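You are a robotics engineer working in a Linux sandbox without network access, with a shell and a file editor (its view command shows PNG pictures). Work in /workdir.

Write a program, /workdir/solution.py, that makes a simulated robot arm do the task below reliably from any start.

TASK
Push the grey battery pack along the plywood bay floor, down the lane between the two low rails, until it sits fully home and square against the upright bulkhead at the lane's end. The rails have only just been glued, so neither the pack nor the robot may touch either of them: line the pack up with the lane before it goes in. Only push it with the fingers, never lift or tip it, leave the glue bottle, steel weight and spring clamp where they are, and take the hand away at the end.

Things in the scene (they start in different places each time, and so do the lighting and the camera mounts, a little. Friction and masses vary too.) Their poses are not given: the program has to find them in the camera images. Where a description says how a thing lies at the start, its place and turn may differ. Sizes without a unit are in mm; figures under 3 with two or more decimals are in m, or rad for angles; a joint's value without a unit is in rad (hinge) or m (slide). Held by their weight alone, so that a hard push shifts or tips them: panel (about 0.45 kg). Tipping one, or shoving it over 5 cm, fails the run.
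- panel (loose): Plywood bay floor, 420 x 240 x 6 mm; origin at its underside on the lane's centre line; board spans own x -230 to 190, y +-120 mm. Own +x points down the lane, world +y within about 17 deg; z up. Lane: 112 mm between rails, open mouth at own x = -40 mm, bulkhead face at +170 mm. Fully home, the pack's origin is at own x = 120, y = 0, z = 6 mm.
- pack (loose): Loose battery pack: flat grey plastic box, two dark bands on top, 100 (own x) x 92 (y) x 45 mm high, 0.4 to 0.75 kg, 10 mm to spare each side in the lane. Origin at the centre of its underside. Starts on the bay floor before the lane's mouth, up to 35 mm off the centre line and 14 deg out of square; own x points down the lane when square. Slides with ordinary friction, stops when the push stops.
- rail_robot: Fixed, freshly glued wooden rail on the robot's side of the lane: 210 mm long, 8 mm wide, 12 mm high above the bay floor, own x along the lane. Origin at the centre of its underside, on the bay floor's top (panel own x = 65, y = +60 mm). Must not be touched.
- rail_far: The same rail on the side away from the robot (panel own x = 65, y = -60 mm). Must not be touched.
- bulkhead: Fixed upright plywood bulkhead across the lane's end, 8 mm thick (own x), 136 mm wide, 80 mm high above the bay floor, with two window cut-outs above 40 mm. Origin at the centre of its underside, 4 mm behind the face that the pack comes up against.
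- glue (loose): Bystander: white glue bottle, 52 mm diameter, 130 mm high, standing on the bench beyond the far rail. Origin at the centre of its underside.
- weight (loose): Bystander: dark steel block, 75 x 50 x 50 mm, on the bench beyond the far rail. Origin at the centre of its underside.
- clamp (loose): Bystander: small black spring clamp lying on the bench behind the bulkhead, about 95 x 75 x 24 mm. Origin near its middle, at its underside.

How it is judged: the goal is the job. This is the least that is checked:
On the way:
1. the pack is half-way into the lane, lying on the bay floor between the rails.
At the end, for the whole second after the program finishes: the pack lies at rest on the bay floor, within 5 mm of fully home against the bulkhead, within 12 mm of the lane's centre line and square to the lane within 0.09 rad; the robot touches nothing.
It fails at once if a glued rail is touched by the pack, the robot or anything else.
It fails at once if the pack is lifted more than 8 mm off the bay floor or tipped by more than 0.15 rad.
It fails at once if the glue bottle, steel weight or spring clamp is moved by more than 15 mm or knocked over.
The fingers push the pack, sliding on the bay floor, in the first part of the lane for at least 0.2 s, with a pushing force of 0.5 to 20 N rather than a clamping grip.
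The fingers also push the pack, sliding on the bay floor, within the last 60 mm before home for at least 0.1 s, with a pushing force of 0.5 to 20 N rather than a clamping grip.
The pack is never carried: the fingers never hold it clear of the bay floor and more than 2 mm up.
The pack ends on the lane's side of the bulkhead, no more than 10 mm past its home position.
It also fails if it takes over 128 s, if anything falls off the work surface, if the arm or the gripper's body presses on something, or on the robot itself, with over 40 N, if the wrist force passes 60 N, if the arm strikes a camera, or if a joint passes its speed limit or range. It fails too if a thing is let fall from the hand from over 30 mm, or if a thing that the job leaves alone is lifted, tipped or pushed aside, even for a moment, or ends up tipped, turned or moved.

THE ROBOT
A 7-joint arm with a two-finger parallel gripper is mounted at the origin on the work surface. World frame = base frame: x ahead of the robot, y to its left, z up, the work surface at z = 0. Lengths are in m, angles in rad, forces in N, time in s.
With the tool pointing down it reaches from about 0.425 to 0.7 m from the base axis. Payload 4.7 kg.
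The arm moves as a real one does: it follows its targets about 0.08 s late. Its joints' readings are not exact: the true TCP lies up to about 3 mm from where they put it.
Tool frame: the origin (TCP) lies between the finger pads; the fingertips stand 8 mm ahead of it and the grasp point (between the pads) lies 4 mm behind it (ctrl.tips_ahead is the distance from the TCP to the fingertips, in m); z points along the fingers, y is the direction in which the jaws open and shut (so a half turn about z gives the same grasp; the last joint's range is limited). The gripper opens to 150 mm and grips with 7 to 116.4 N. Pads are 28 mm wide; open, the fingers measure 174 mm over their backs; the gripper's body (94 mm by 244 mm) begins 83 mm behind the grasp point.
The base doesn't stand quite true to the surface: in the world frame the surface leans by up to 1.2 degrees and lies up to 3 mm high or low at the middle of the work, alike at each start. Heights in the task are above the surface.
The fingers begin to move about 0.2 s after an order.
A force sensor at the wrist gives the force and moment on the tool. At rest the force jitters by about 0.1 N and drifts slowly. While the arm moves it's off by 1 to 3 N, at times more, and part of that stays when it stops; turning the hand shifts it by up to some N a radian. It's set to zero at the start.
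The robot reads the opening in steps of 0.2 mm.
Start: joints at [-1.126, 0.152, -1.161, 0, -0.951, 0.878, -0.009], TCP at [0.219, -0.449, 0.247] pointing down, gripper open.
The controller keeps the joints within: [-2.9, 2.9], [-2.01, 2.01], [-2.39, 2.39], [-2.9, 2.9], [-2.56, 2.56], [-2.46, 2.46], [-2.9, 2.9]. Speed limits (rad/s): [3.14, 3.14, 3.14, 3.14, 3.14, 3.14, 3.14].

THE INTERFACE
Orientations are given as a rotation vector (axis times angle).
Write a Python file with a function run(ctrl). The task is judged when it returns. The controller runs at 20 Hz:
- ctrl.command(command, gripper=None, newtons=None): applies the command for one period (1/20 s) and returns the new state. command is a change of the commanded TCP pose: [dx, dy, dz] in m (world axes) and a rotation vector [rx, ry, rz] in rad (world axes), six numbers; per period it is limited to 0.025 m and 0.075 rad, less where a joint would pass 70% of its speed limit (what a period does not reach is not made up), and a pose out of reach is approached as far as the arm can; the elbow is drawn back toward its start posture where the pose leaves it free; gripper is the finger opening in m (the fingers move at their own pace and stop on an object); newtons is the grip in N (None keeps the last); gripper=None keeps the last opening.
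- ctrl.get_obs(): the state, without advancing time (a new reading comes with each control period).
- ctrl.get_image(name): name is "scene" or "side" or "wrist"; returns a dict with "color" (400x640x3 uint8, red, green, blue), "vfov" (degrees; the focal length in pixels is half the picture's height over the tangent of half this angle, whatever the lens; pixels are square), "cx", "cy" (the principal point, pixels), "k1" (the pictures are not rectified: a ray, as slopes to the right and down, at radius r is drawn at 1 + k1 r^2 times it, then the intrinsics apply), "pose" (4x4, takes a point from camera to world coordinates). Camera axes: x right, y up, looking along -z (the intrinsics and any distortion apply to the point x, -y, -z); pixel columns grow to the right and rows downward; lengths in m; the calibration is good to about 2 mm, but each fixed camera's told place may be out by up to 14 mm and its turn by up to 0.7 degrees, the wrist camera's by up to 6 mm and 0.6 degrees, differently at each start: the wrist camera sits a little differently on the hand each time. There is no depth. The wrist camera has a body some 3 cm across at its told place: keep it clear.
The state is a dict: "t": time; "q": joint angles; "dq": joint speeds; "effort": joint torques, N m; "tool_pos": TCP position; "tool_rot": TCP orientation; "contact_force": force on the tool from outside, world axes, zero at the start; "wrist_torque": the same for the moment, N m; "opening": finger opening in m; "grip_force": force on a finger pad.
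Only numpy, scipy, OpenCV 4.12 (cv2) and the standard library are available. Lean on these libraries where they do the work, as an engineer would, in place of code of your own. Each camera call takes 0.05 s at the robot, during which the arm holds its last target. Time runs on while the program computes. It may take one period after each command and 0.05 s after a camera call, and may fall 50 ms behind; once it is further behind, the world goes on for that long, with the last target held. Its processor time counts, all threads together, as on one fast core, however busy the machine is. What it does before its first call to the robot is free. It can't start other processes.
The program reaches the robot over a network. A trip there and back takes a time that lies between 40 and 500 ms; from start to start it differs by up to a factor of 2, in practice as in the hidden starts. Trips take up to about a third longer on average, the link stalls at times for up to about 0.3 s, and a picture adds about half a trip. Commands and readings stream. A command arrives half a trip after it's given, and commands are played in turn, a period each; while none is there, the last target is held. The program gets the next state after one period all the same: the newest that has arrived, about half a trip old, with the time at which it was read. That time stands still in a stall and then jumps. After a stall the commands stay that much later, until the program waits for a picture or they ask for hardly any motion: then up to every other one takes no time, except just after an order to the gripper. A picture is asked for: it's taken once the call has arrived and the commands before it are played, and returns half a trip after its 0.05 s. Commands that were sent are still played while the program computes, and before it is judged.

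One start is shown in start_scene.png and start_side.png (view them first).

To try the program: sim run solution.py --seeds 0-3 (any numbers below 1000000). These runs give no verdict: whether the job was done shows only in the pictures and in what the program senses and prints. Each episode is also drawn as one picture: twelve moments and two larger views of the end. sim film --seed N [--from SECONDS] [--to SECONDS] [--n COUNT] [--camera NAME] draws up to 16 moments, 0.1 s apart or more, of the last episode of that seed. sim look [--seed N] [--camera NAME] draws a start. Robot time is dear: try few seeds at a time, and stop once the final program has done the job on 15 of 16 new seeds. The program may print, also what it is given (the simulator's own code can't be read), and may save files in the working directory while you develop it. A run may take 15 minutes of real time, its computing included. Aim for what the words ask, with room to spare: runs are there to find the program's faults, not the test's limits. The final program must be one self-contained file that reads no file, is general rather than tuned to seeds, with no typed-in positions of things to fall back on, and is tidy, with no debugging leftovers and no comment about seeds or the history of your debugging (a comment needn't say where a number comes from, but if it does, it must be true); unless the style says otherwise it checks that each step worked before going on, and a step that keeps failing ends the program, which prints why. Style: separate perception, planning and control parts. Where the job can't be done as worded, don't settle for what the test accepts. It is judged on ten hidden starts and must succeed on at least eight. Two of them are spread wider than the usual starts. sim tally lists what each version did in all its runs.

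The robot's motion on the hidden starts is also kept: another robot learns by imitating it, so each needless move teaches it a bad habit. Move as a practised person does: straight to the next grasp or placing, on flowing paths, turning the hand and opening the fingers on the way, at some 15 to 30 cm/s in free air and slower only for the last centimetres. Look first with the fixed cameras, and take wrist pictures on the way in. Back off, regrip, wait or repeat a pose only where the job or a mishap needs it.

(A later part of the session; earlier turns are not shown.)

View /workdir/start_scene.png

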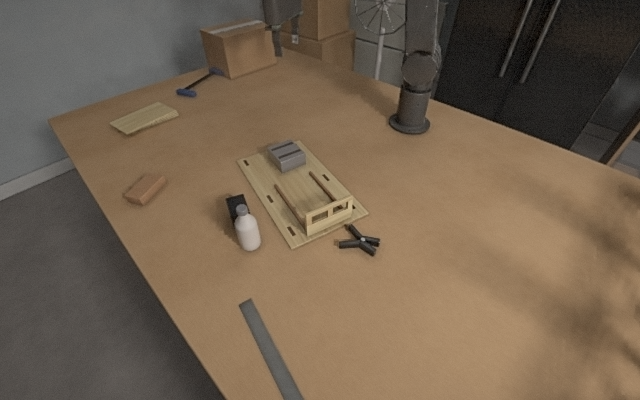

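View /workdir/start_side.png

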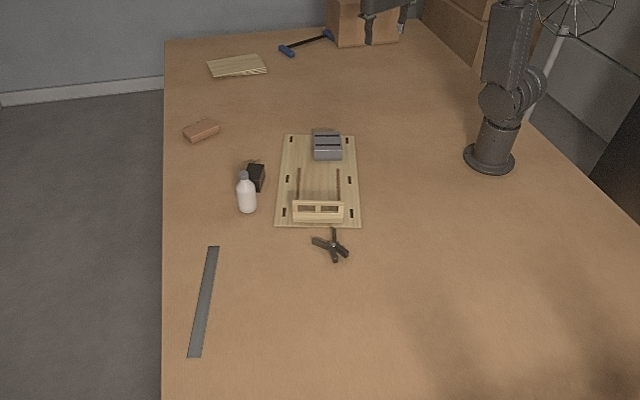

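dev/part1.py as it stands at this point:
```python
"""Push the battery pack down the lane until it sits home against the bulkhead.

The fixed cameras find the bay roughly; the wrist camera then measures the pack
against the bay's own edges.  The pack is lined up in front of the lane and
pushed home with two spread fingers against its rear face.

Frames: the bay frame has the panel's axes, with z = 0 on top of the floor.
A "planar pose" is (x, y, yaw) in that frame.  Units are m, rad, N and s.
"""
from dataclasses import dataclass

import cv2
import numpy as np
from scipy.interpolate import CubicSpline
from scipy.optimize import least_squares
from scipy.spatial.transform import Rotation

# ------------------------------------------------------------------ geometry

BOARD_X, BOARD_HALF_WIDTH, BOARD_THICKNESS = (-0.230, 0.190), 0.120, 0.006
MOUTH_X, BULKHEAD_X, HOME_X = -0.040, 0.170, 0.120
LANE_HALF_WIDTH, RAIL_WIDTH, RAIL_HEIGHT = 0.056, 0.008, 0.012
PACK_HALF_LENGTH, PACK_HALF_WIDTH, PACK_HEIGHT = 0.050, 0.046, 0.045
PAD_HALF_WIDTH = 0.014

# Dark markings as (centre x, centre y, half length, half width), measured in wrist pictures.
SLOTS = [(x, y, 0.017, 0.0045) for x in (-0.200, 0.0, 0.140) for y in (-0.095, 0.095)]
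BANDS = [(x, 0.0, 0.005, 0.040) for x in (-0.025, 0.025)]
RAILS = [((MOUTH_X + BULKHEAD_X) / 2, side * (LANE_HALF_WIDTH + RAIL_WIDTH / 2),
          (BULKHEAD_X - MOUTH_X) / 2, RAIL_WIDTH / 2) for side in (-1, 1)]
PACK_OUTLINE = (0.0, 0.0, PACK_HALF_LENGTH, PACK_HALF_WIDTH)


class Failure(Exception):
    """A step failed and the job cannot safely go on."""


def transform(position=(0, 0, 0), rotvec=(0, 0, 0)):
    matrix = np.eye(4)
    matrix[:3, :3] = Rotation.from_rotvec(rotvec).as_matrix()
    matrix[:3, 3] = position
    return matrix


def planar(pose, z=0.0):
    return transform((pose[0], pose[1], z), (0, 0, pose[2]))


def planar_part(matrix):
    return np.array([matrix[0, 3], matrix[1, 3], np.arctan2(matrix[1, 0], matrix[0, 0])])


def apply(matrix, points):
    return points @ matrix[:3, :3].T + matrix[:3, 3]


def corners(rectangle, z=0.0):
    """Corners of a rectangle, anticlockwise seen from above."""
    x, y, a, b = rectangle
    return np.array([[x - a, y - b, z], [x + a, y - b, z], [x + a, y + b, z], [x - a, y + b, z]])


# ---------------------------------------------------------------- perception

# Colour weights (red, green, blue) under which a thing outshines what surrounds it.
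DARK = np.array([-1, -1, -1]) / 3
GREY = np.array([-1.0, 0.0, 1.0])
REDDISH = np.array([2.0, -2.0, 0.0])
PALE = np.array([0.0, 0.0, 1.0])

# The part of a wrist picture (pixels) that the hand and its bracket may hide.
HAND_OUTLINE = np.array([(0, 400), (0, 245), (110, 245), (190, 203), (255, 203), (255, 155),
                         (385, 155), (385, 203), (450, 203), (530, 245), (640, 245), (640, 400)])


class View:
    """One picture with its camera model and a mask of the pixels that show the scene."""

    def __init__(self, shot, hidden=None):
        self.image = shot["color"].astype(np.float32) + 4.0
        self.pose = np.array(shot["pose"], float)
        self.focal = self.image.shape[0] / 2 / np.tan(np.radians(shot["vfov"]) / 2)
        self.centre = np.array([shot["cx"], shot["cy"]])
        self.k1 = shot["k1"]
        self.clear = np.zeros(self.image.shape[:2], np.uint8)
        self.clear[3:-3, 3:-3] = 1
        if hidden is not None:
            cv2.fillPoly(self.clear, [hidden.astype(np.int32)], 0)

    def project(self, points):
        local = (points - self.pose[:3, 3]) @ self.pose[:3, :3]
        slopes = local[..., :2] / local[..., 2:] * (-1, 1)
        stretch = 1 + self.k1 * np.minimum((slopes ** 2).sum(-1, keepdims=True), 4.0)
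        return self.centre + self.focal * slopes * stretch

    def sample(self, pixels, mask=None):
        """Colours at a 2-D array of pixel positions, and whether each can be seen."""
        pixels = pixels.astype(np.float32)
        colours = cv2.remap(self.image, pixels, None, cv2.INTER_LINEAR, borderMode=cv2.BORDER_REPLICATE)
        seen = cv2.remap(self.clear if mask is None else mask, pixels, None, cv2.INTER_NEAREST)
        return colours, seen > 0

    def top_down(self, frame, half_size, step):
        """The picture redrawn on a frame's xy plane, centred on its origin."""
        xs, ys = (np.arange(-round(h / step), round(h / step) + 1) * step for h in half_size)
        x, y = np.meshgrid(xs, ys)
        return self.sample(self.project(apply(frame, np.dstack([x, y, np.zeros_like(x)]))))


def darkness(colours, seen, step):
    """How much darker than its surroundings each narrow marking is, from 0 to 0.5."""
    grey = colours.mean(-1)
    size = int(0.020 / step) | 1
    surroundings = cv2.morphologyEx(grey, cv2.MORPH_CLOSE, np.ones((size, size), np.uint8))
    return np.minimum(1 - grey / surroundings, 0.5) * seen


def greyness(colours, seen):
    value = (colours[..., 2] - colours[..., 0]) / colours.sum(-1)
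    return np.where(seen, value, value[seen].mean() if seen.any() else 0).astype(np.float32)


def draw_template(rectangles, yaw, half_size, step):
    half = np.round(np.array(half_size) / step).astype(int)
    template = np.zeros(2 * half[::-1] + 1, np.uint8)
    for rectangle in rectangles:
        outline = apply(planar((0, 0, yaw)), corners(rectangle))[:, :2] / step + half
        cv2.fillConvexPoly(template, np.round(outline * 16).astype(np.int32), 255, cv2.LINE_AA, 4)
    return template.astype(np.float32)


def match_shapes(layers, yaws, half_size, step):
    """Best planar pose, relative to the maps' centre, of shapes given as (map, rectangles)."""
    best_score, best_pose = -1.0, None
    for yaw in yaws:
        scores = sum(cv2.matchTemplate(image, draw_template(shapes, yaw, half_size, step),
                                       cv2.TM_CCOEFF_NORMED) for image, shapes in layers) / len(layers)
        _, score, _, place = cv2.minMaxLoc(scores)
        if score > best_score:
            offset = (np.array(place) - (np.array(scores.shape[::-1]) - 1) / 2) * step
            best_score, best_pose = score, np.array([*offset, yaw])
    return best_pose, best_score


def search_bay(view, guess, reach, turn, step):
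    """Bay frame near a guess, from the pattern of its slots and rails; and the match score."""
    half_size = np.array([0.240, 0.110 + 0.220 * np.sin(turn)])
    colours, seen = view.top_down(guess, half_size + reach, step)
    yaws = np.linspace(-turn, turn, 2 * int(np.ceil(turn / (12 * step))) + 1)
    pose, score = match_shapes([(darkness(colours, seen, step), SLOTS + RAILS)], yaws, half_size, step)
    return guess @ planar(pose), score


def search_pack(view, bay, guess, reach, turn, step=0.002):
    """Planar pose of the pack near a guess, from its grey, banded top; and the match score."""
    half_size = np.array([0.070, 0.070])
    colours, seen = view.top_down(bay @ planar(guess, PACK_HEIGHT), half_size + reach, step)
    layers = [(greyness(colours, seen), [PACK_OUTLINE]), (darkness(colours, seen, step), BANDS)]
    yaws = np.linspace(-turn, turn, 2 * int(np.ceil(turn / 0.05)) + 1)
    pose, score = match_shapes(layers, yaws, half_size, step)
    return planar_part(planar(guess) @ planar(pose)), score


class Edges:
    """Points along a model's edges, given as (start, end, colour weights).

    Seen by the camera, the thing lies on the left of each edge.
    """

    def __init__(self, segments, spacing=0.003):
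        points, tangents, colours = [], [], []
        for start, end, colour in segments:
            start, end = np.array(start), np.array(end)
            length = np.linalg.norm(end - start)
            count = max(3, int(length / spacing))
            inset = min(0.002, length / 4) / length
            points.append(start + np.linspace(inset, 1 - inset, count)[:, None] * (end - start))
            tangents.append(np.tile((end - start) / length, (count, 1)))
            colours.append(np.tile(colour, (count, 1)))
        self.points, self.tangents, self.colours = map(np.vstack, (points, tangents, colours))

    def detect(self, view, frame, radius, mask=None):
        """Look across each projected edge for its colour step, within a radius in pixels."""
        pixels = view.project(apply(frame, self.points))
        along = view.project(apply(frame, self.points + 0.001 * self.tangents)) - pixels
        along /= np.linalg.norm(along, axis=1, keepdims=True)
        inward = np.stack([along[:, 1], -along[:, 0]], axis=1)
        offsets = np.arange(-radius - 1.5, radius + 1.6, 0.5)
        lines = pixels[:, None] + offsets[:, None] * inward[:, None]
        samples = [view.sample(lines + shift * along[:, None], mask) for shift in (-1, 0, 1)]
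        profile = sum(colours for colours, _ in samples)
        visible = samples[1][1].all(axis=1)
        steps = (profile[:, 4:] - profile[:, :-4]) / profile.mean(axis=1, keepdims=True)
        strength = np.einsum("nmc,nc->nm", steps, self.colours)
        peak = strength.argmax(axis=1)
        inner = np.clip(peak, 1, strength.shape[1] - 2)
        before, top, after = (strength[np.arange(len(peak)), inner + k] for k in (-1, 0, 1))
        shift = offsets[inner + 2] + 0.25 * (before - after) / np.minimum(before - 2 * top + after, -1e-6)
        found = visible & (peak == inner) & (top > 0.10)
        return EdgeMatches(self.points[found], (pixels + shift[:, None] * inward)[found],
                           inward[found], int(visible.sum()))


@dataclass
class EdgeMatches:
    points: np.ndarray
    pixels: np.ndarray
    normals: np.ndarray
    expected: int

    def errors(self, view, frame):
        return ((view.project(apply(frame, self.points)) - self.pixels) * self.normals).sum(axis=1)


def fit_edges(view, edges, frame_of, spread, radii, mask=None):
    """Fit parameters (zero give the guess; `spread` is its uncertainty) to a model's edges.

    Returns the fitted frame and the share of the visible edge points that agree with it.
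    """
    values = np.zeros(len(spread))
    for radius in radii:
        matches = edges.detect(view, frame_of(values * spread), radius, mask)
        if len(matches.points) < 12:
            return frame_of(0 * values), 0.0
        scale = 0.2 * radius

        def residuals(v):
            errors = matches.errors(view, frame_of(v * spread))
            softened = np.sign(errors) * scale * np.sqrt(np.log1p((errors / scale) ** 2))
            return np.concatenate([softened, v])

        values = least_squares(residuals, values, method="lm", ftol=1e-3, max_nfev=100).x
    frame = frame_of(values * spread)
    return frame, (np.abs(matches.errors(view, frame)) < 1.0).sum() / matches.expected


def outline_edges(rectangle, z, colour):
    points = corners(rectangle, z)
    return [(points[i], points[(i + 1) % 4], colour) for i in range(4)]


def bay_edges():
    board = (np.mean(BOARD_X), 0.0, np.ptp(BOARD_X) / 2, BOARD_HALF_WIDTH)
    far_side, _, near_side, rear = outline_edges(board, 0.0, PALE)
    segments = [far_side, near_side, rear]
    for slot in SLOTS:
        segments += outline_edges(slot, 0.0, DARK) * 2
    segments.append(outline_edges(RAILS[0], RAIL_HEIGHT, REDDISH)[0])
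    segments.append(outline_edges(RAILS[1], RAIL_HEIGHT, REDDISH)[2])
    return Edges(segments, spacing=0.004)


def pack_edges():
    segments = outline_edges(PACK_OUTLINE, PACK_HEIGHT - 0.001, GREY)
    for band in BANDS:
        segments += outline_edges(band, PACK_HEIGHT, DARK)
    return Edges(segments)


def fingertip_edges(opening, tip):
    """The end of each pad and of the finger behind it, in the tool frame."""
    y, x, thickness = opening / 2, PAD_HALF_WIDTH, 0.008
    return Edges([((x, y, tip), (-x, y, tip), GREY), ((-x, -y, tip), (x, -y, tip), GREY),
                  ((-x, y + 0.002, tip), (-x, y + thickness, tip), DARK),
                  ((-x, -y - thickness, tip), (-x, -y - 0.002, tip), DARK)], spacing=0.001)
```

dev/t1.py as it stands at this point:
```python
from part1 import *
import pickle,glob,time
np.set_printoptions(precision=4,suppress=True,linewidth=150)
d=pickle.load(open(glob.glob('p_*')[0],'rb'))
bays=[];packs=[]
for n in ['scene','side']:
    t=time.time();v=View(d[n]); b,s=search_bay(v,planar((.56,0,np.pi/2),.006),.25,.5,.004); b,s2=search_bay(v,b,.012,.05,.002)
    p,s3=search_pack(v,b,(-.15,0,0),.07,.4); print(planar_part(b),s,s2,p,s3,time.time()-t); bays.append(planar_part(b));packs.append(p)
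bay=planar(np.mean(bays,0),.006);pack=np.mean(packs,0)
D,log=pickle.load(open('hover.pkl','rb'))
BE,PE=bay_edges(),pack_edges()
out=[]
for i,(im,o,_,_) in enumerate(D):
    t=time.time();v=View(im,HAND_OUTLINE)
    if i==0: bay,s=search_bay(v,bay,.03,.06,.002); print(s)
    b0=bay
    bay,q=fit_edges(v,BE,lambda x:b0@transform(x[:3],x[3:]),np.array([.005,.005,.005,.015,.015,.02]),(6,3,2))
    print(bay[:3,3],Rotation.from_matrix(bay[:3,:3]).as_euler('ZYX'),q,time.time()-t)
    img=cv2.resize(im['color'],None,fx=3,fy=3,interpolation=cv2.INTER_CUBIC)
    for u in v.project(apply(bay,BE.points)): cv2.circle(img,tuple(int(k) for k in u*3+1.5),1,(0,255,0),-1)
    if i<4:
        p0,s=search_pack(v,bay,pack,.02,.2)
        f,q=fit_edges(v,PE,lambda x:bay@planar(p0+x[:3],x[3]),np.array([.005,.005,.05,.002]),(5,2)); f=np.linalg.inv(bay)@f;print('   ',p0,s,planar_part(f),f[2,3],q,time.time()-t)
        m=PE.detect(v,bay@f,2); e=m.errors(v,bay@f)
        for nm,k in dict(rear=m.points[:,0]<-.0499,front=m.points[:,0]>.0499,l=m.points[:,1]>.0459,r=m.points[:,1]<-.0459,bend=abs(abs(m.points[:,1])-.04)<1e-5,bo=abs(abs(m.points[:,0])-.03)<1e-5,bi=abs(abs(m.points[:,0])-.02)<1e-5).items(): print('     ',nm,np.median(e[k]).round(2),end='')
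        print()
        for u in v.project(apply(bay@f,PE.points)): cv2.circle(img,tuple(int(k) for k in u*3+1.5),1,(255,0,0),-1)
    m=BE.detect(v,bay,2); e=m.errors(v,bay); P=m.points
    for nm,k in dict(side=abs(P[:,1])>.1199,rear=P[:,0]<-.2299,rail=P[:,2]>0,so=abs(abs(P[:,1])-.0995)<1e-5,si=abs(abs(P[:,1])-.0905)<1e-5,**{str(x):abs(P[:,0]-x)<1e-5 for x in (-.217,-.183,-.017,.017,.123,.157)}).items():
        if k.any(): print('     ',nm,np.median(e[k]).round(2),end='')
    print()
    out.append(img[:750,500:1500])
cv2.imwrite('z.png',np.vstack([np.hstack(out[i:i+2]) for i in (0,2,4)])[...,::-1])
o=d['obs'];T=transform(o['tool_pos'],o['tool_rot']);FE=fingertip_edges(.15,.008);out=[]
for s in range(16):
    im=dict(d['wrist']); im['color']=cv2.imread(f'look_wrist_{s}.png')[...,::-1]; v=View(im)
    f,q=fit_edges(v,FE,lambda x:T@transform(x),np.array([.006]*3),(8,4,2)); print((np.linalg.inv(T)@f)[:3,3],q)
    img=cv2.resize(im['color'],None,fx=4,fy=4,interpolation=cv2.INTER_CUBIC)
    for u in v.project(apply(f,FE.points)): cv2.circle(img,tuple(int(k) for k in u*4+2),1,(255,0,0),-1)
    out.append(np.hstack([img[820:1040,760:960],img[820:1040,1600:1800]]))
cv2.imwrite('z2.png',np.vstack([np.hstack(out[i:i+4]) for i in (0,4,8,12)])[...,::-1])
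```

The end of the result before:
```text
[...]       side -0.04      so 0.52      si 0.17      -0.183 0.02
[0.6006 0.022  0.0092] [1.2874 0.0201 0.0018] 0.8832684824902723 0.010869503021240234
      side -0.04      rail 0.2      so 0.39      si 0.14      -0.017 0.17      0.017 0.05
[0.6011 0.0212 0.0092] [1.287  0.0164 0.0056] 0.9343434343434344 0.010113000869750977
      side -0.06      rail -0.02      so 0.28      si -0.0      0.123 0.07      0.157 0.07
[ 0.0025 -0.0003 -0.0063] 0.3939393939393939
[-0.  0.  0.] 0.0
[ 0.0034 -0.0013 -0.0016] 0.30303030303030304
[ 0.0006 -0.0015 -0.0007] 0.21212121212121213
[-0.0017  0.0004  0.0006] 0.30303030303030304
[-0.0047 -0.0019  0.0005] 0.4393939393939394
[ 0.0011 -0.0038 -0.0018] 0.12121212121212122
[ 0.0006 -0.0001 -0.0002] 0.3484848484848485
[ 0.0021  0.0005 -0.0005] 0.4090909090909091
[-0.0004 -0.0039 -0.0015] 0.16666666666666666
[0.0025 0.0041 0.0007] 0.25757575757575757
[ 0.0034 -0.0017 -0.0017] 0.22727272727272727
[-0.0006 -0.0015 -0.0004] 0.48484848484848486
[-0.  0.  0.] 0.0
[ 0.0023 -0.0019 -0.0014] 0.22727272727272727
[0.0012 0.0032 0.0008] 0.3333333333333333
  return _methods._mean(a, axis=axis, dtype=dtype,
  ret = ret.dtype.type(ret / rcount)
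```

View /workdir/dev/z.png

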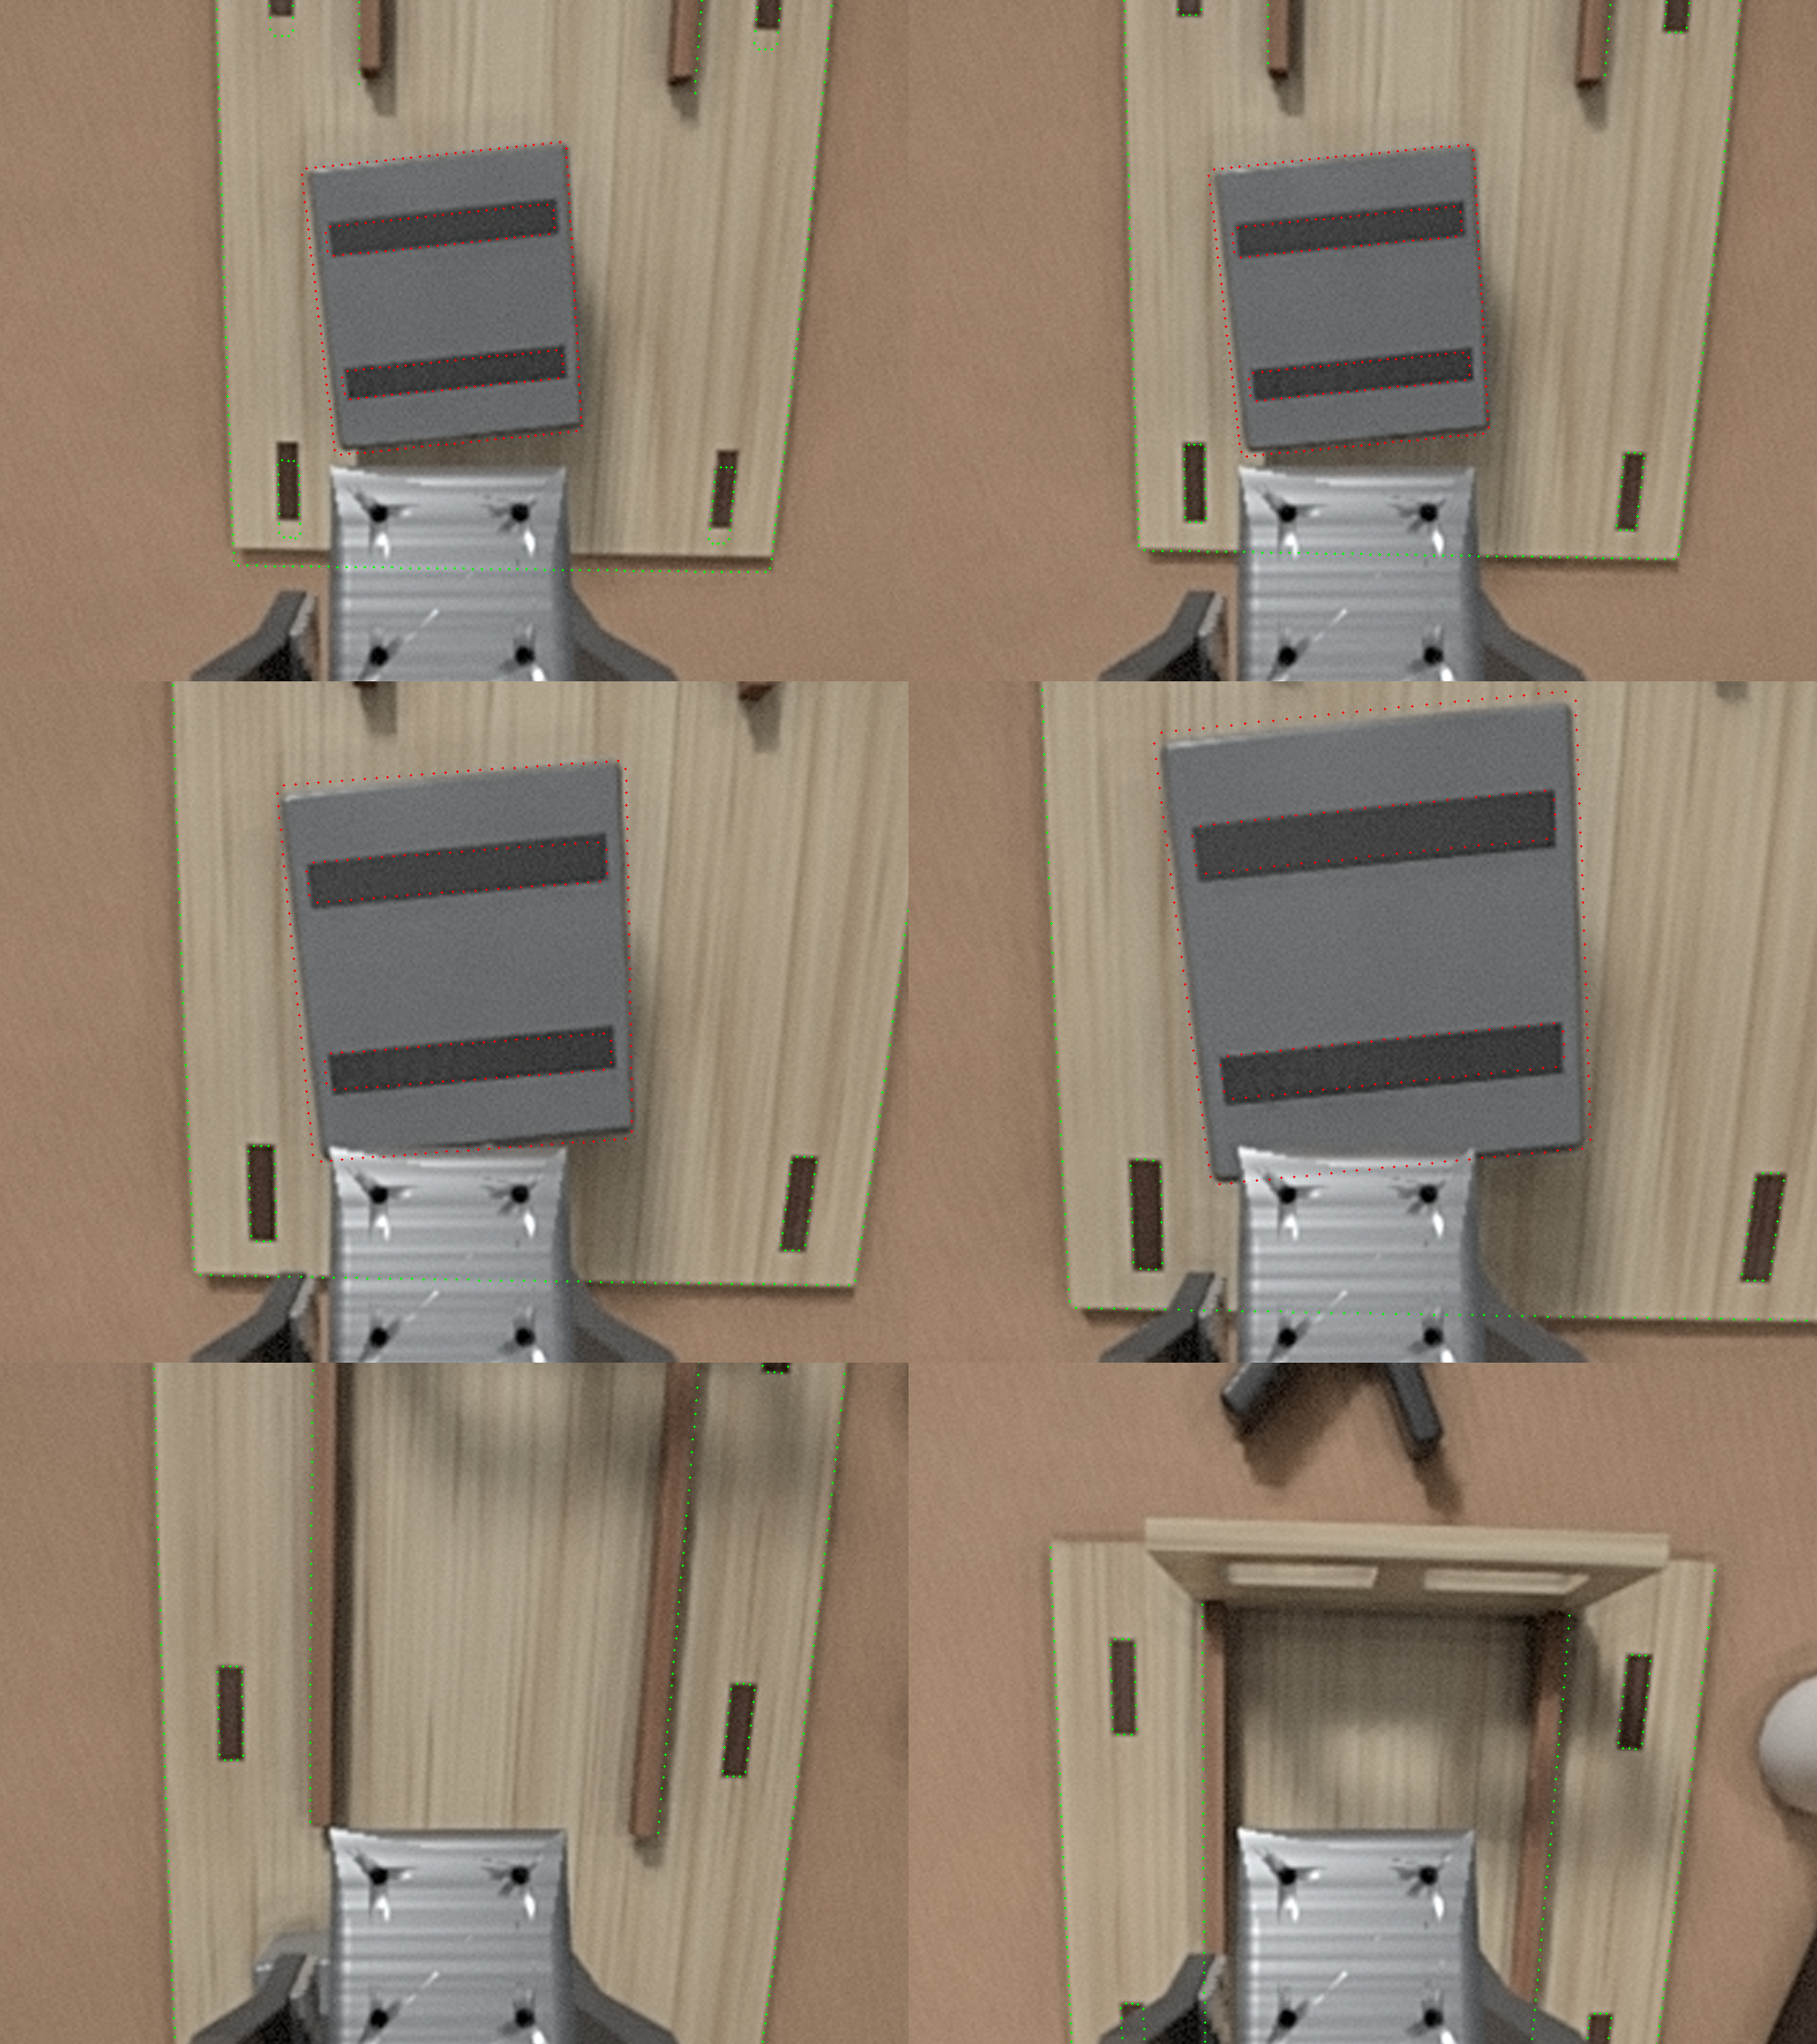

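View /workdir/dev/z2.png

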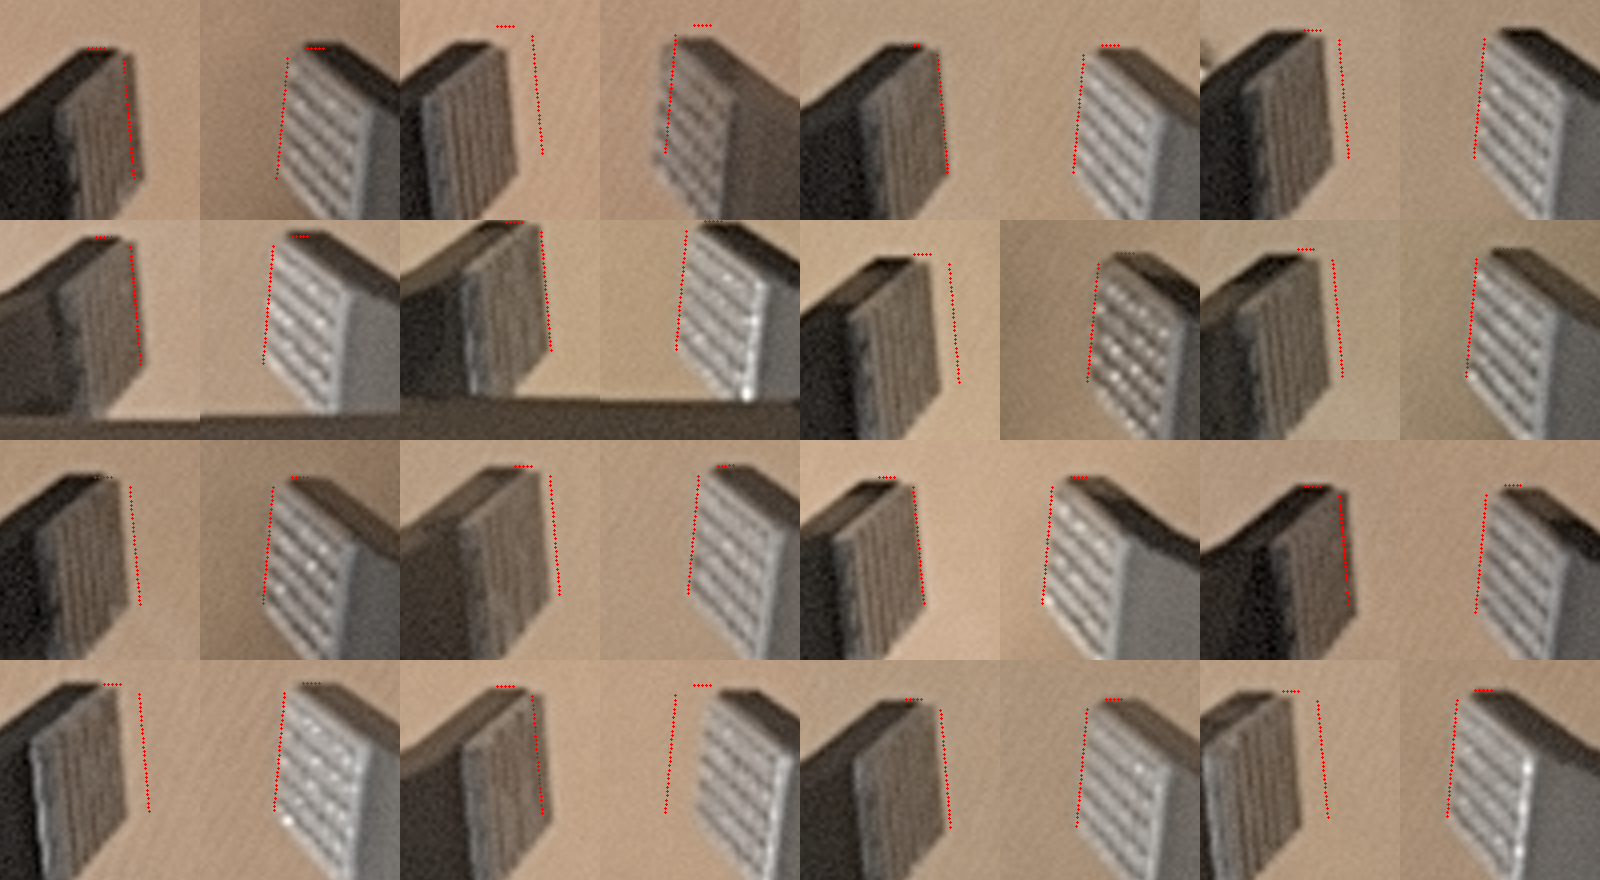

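```bash
cd /workdir/dev; cat > t2.py <<'E'
from part1 import *
import pickle
D,log=pickle.load(open('hover.pkl','rb'))
bay=transform([.6009,.0224,.0094],Rotation.from_euler('ZYX',[1.2875,.0132,.008]).as_rotvec())
v=View(D[0][0],HAND_OUTLINE)
c,s=v.top_down(bay,(.27,.15),.002); dk=darkness(c,s,.002)
t=draw_template(SLOTS+RAILS,0,(.27,.15),.002)
a=cv2.resize(np.dstack([dk*500,dk*500,t]),None,fx=4,fy=4)
v=View(D[3][0])
c,s=v.top_down(bay@planar((-.1275,.0305,.116),.045),(.06,.06),.0001)
print(search_bay(View(D[0][0],HAND_OUTLINE),bay,.03,.06,.002)[1])
g=c.mean(-1)
for nm,p in (('x',g[400:800].mean(0)),('y',g[:,820:880].mean(1)),('y2',g[:,550:650].mean(1))):
    d=np.gradient(cv2.GaussianBlur(p[None],(0,0),3)[0]); from scipy.signal import find_peaks
    print(nm,[(round(i*.1-60,1),round(float(d[i]),2)) for i in find_peaks(abs(d),height=.5)[0]])
cv2.imwrite('z.png',np.vstack([a[:,:1080],c[60:-60,60:1140,::-1]]))
E
python3 t2.py
```

View /workdir/dev/z.png

```text
0.12145873159170151
x [(np.float64(-58.2), -0.87), (np.float64(-54.3), 1.96), (np.float64(-46.4), -2.23), (np.float64(-30.8), -4.3), (np.float64(-29.1), 0.65), (np.float64(-19.2), 3.74), (np.float64(19.0), -4.24), (np.float64(20.4), 0.52), (np.float64(30.8), 3.38), (np.float64(47.0), 1.31), (np.float64(48.5), 1.77)]
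y [(np.float64(-58.6), -0.65), (np.float64(-55.9), -1.14), (np.float64(-54.4), 2.01), (np.float64(-48.1), 0.52), (np.float64(-45.9), -5.08), (np.float64(-44.3), 1.22), (np.float64(-41.0), -4.87), (np.float64(-39.6), 0.68), (np.float64(38.8), 3.21), (np.float64(42.3), -0.9), (np.float64(43.9), 2.76), (np.float64(45.3), -1.13), (np.float64(46.8), 1.34), (np.float64(57.5), -1.03), (np.float64(59.5), 1.2)]
y2 [(np.float64(-59.5), -0.51), (np.float64(-53.3), -0.74), (np.float64(-51.5), 1.51), (np.float64(-49.8), -0.71), (np.float64(-45.7), -4.09), (np.float64(-44.3), 1.72), (np.float64(42.3), -0.76), (np.float64(44.1), 2.85), (np.float64(47.4), -0.53), (np.float64(48.3), -0.54), (np.float64(50.0), 0.86), (np.float64(59.4), 0.61)]
[ WARN:0@0.670] global loadsave.cpp:1063 imwrite_ Unsupported depth image for selected encoder is fallbacked to CV_8U.
```

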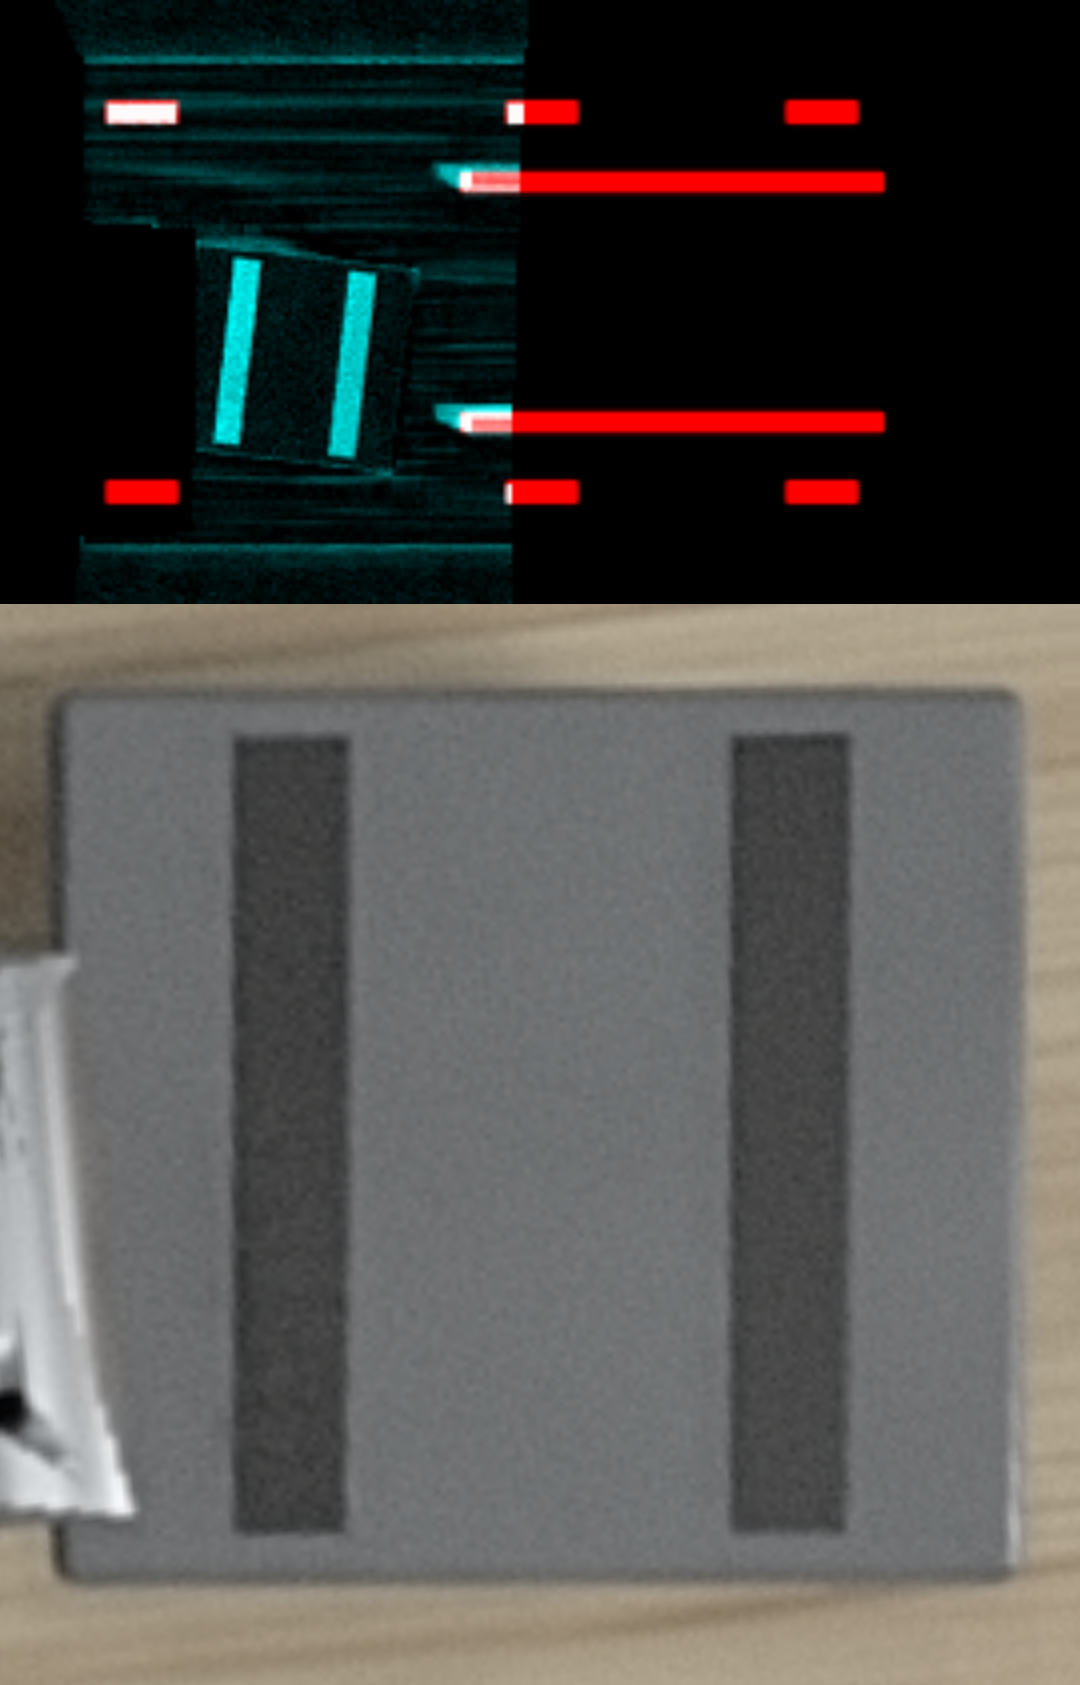

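```bash
cd /workdir/dev; python3 - <<'E'
s=open('part1.py').read()
s=s.replace("BANDS = [(x, 0.0, 0.005, 0.040)","BANDS = [(x, 0.0, 0.006, 0.040)")
s=s.replace("from scipy.interpolate import CubicSpline\n","from scipy.ndimage import convolve1d\n")
s=s.replace("GREY = np.array([-1.0, 0.0, 1.0])","GREY = np.array([-1.7, 0.0, 1.3])")
s=s.replace("(top > 0.10)","(top > 0.07)")
s=s.replace('''def search_bay(view, guess, reach, turn, step):
    """Bay frame near a guess, from the pattern of its slots and rails; and the match score."""''','''def search_bay(view, guess, markings, reach, turn, step):
    """Bay frame near a guess, from the pattern of its dark markings; and the match score."""''').replace("step), SLOTS + RAILS)]","step), markings)]")
s=s.replace('''    segments = outline_edges(PACK_OUTLINE, PACK_HEIGHT - 0.001, GREY)
''','''    rounding = 0.0006
    silhouette = (0.0, 0.0, PACK_HALF_LENGTH - rounding, PACK_HALF_WIDTH - rounding)
    segments = outline_edges(silhouette, PACK_HEIGHT - rounding, GREY)
''').replace("outline_edges(band, PACK_HEIGHT, DARK)","outline_edges(band, PACK_HEIGHT, DARK) * 2")
s=s.replace("y, x, thickness = opening / 2, PAD_HALF_WIDTH, 0.008","y, x, thickness = opening / 2, PAD_HALF_WIDTH, 0.011")
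open('part1.py','w').write(s)
t=open('t1.py').read()
t=t.replace(".006),.25",".006),SLOTS+RAILS,.25").replace("(v,b,.012","(v,b,SLOTS+RAILS,.012").replace("(v,bay,.03","(v,bay,SLOTS,.03").replace(".0499",".049").replace(".0459",".045").replace("-.03)<","-.031)<").replace("-.02)<","-.019)<")
open('t1.py','w').write(t)
E
python3 t1.py 2>/dev/null
```

View /workdir/dev/z2.png

```text
[0.588  0.012  1.2693] 0.563365638256073 0.588437557220459 [-0.13  0.03  0.1 ] 0.7795401811599731 0.0736536979675293
[0.6005 0.0299 1.2814] 0.45683223009109497 0.5118211507797241 [-0.126  0.03   0.1  ] 0.7340165376663208 0.06508612632751465
0.12426139414310455
[0.5999 0.0224 0.0093] [1.2879 0.0123 0.0059] 1.0 0.026621580123901367
    [-0.128  0.03   0.1  ] 0.8795335292816162 [-0.1271  0.0295  0.1158] -0.0007712547738182411 0.9875776397515528 0.052939414978027344
      rear nan      front -0.24      l 0.14      r 0.13      bend -0.01      bo -0.21      bi -0.31
      side -0.04      rail 0.07      so 0.25      si 0.04      -0.217 0.08      -0.183 0.03      -0.017 -0.03
[0.6    0.0225 0.0093] [1.2874 0.0136 0.0078] 1.0 0.010207653045654297
    [-0.128  0.03   0.1  ] 0.8799697756767273 [-0.1273  0.0296  0.1169] -0.0008507415182647977 0.9844236760124611 0.03650927543640137
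      rear nan      front -0.22      l 0.12      r 0.09      bend 0.04      bo -0.25      bi -0.31
      side -0.03      rail 0.09      so 0.2      si 0.04      -0.217 0.11      -0.183 -0.03      -0.017 -0.16
[0.6009 0.0224 0.0094] [1.2871 0.0133 0.0087] 1.0 0.009670257568359375
    [-0.128  0.03   0.1  ] 0.8579868674278259 [-0.1274  0.0298  0.1172] -0.0009990433700629645 1.0 0.03774571418762207
      rear 0.43      front -0.35      l 0.01      r -0.02      bend 0.12      bo -0.11      bi -0.35
      side -0.01      so 0.43      si 0.29      -0.183 0.01
[0.6013 0.0227 0.0089] [1.2858 0.0156 0.0027] 1.0 0.010841608047485352
    [-0.128  0.03   0.1  ] 0.8279268741607666 [-0.1279  0.0294  0.1176] -0.0008158776387140847 0.9803921568627451 0.03572869300842285
      rear 0.23      front -0.51      l -0.08      r -0.18      bend 0.16      bo 0.05      bi -0.33
      side -0.04      so 0.52      si 0.17      -0.183 0.02
[0.6006 0.022  0.0092] [1.2874 0.0201 0.0018] 0.8832684824902723 0.011580944061279297
      side -0.04      rail 0.2      so 0.39      si 0.14      -0.017 0.17      0.017 0.07
[0.6011 0.0212 0.0092] [1.287  0.0164 0.0056] 0.9393939393939394 0.011475086212158203
      side -0.05      rail -0.02      so 0.28      si -0.0      0.123 0.07      0.157 0.07
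[ 0.0015 -0.0007 -0.006 ] 0.8611111111111112
[ 0.001   0.0045 -0.0052] 0.9444444444444444
[ 0.003  -0.0011 -0.0027] 0.7777777777777778
[-0.0009 -0.0001 -0.0057] 0.7777777777777778
[-0.0013 -0.0003  0.0021] 0.8055555555555556
[-0.0046 -0.0022  0.0008] 0.8333333333333334
[-0.0006 -0.0013 -0.0083] 0.8194444444444444
[ 0.0002  0.0011 -0.004 ] 0.8888888888888888
[ 0.0007  0.0016 -0.0044] 0.8194444444444444
[-0.0011 -0.0031 -0.0039] 0.8055555555555556
[ 0.0025  0.0043 -0.0007] 0.8055555555555556
[ 0.0035 -0.0022 -0.002 ] 0.875
[-0.0025  0.0006 -0.0064] 0.9583333333333334
[-0.0007 -0.0041 -0.0046] 0.8333333333333334
[ 0.0018 -0.0014 -0.0034] 0.7638888888888888
[0.0012 0.0029 0.0007] 0.5416666666666666
```

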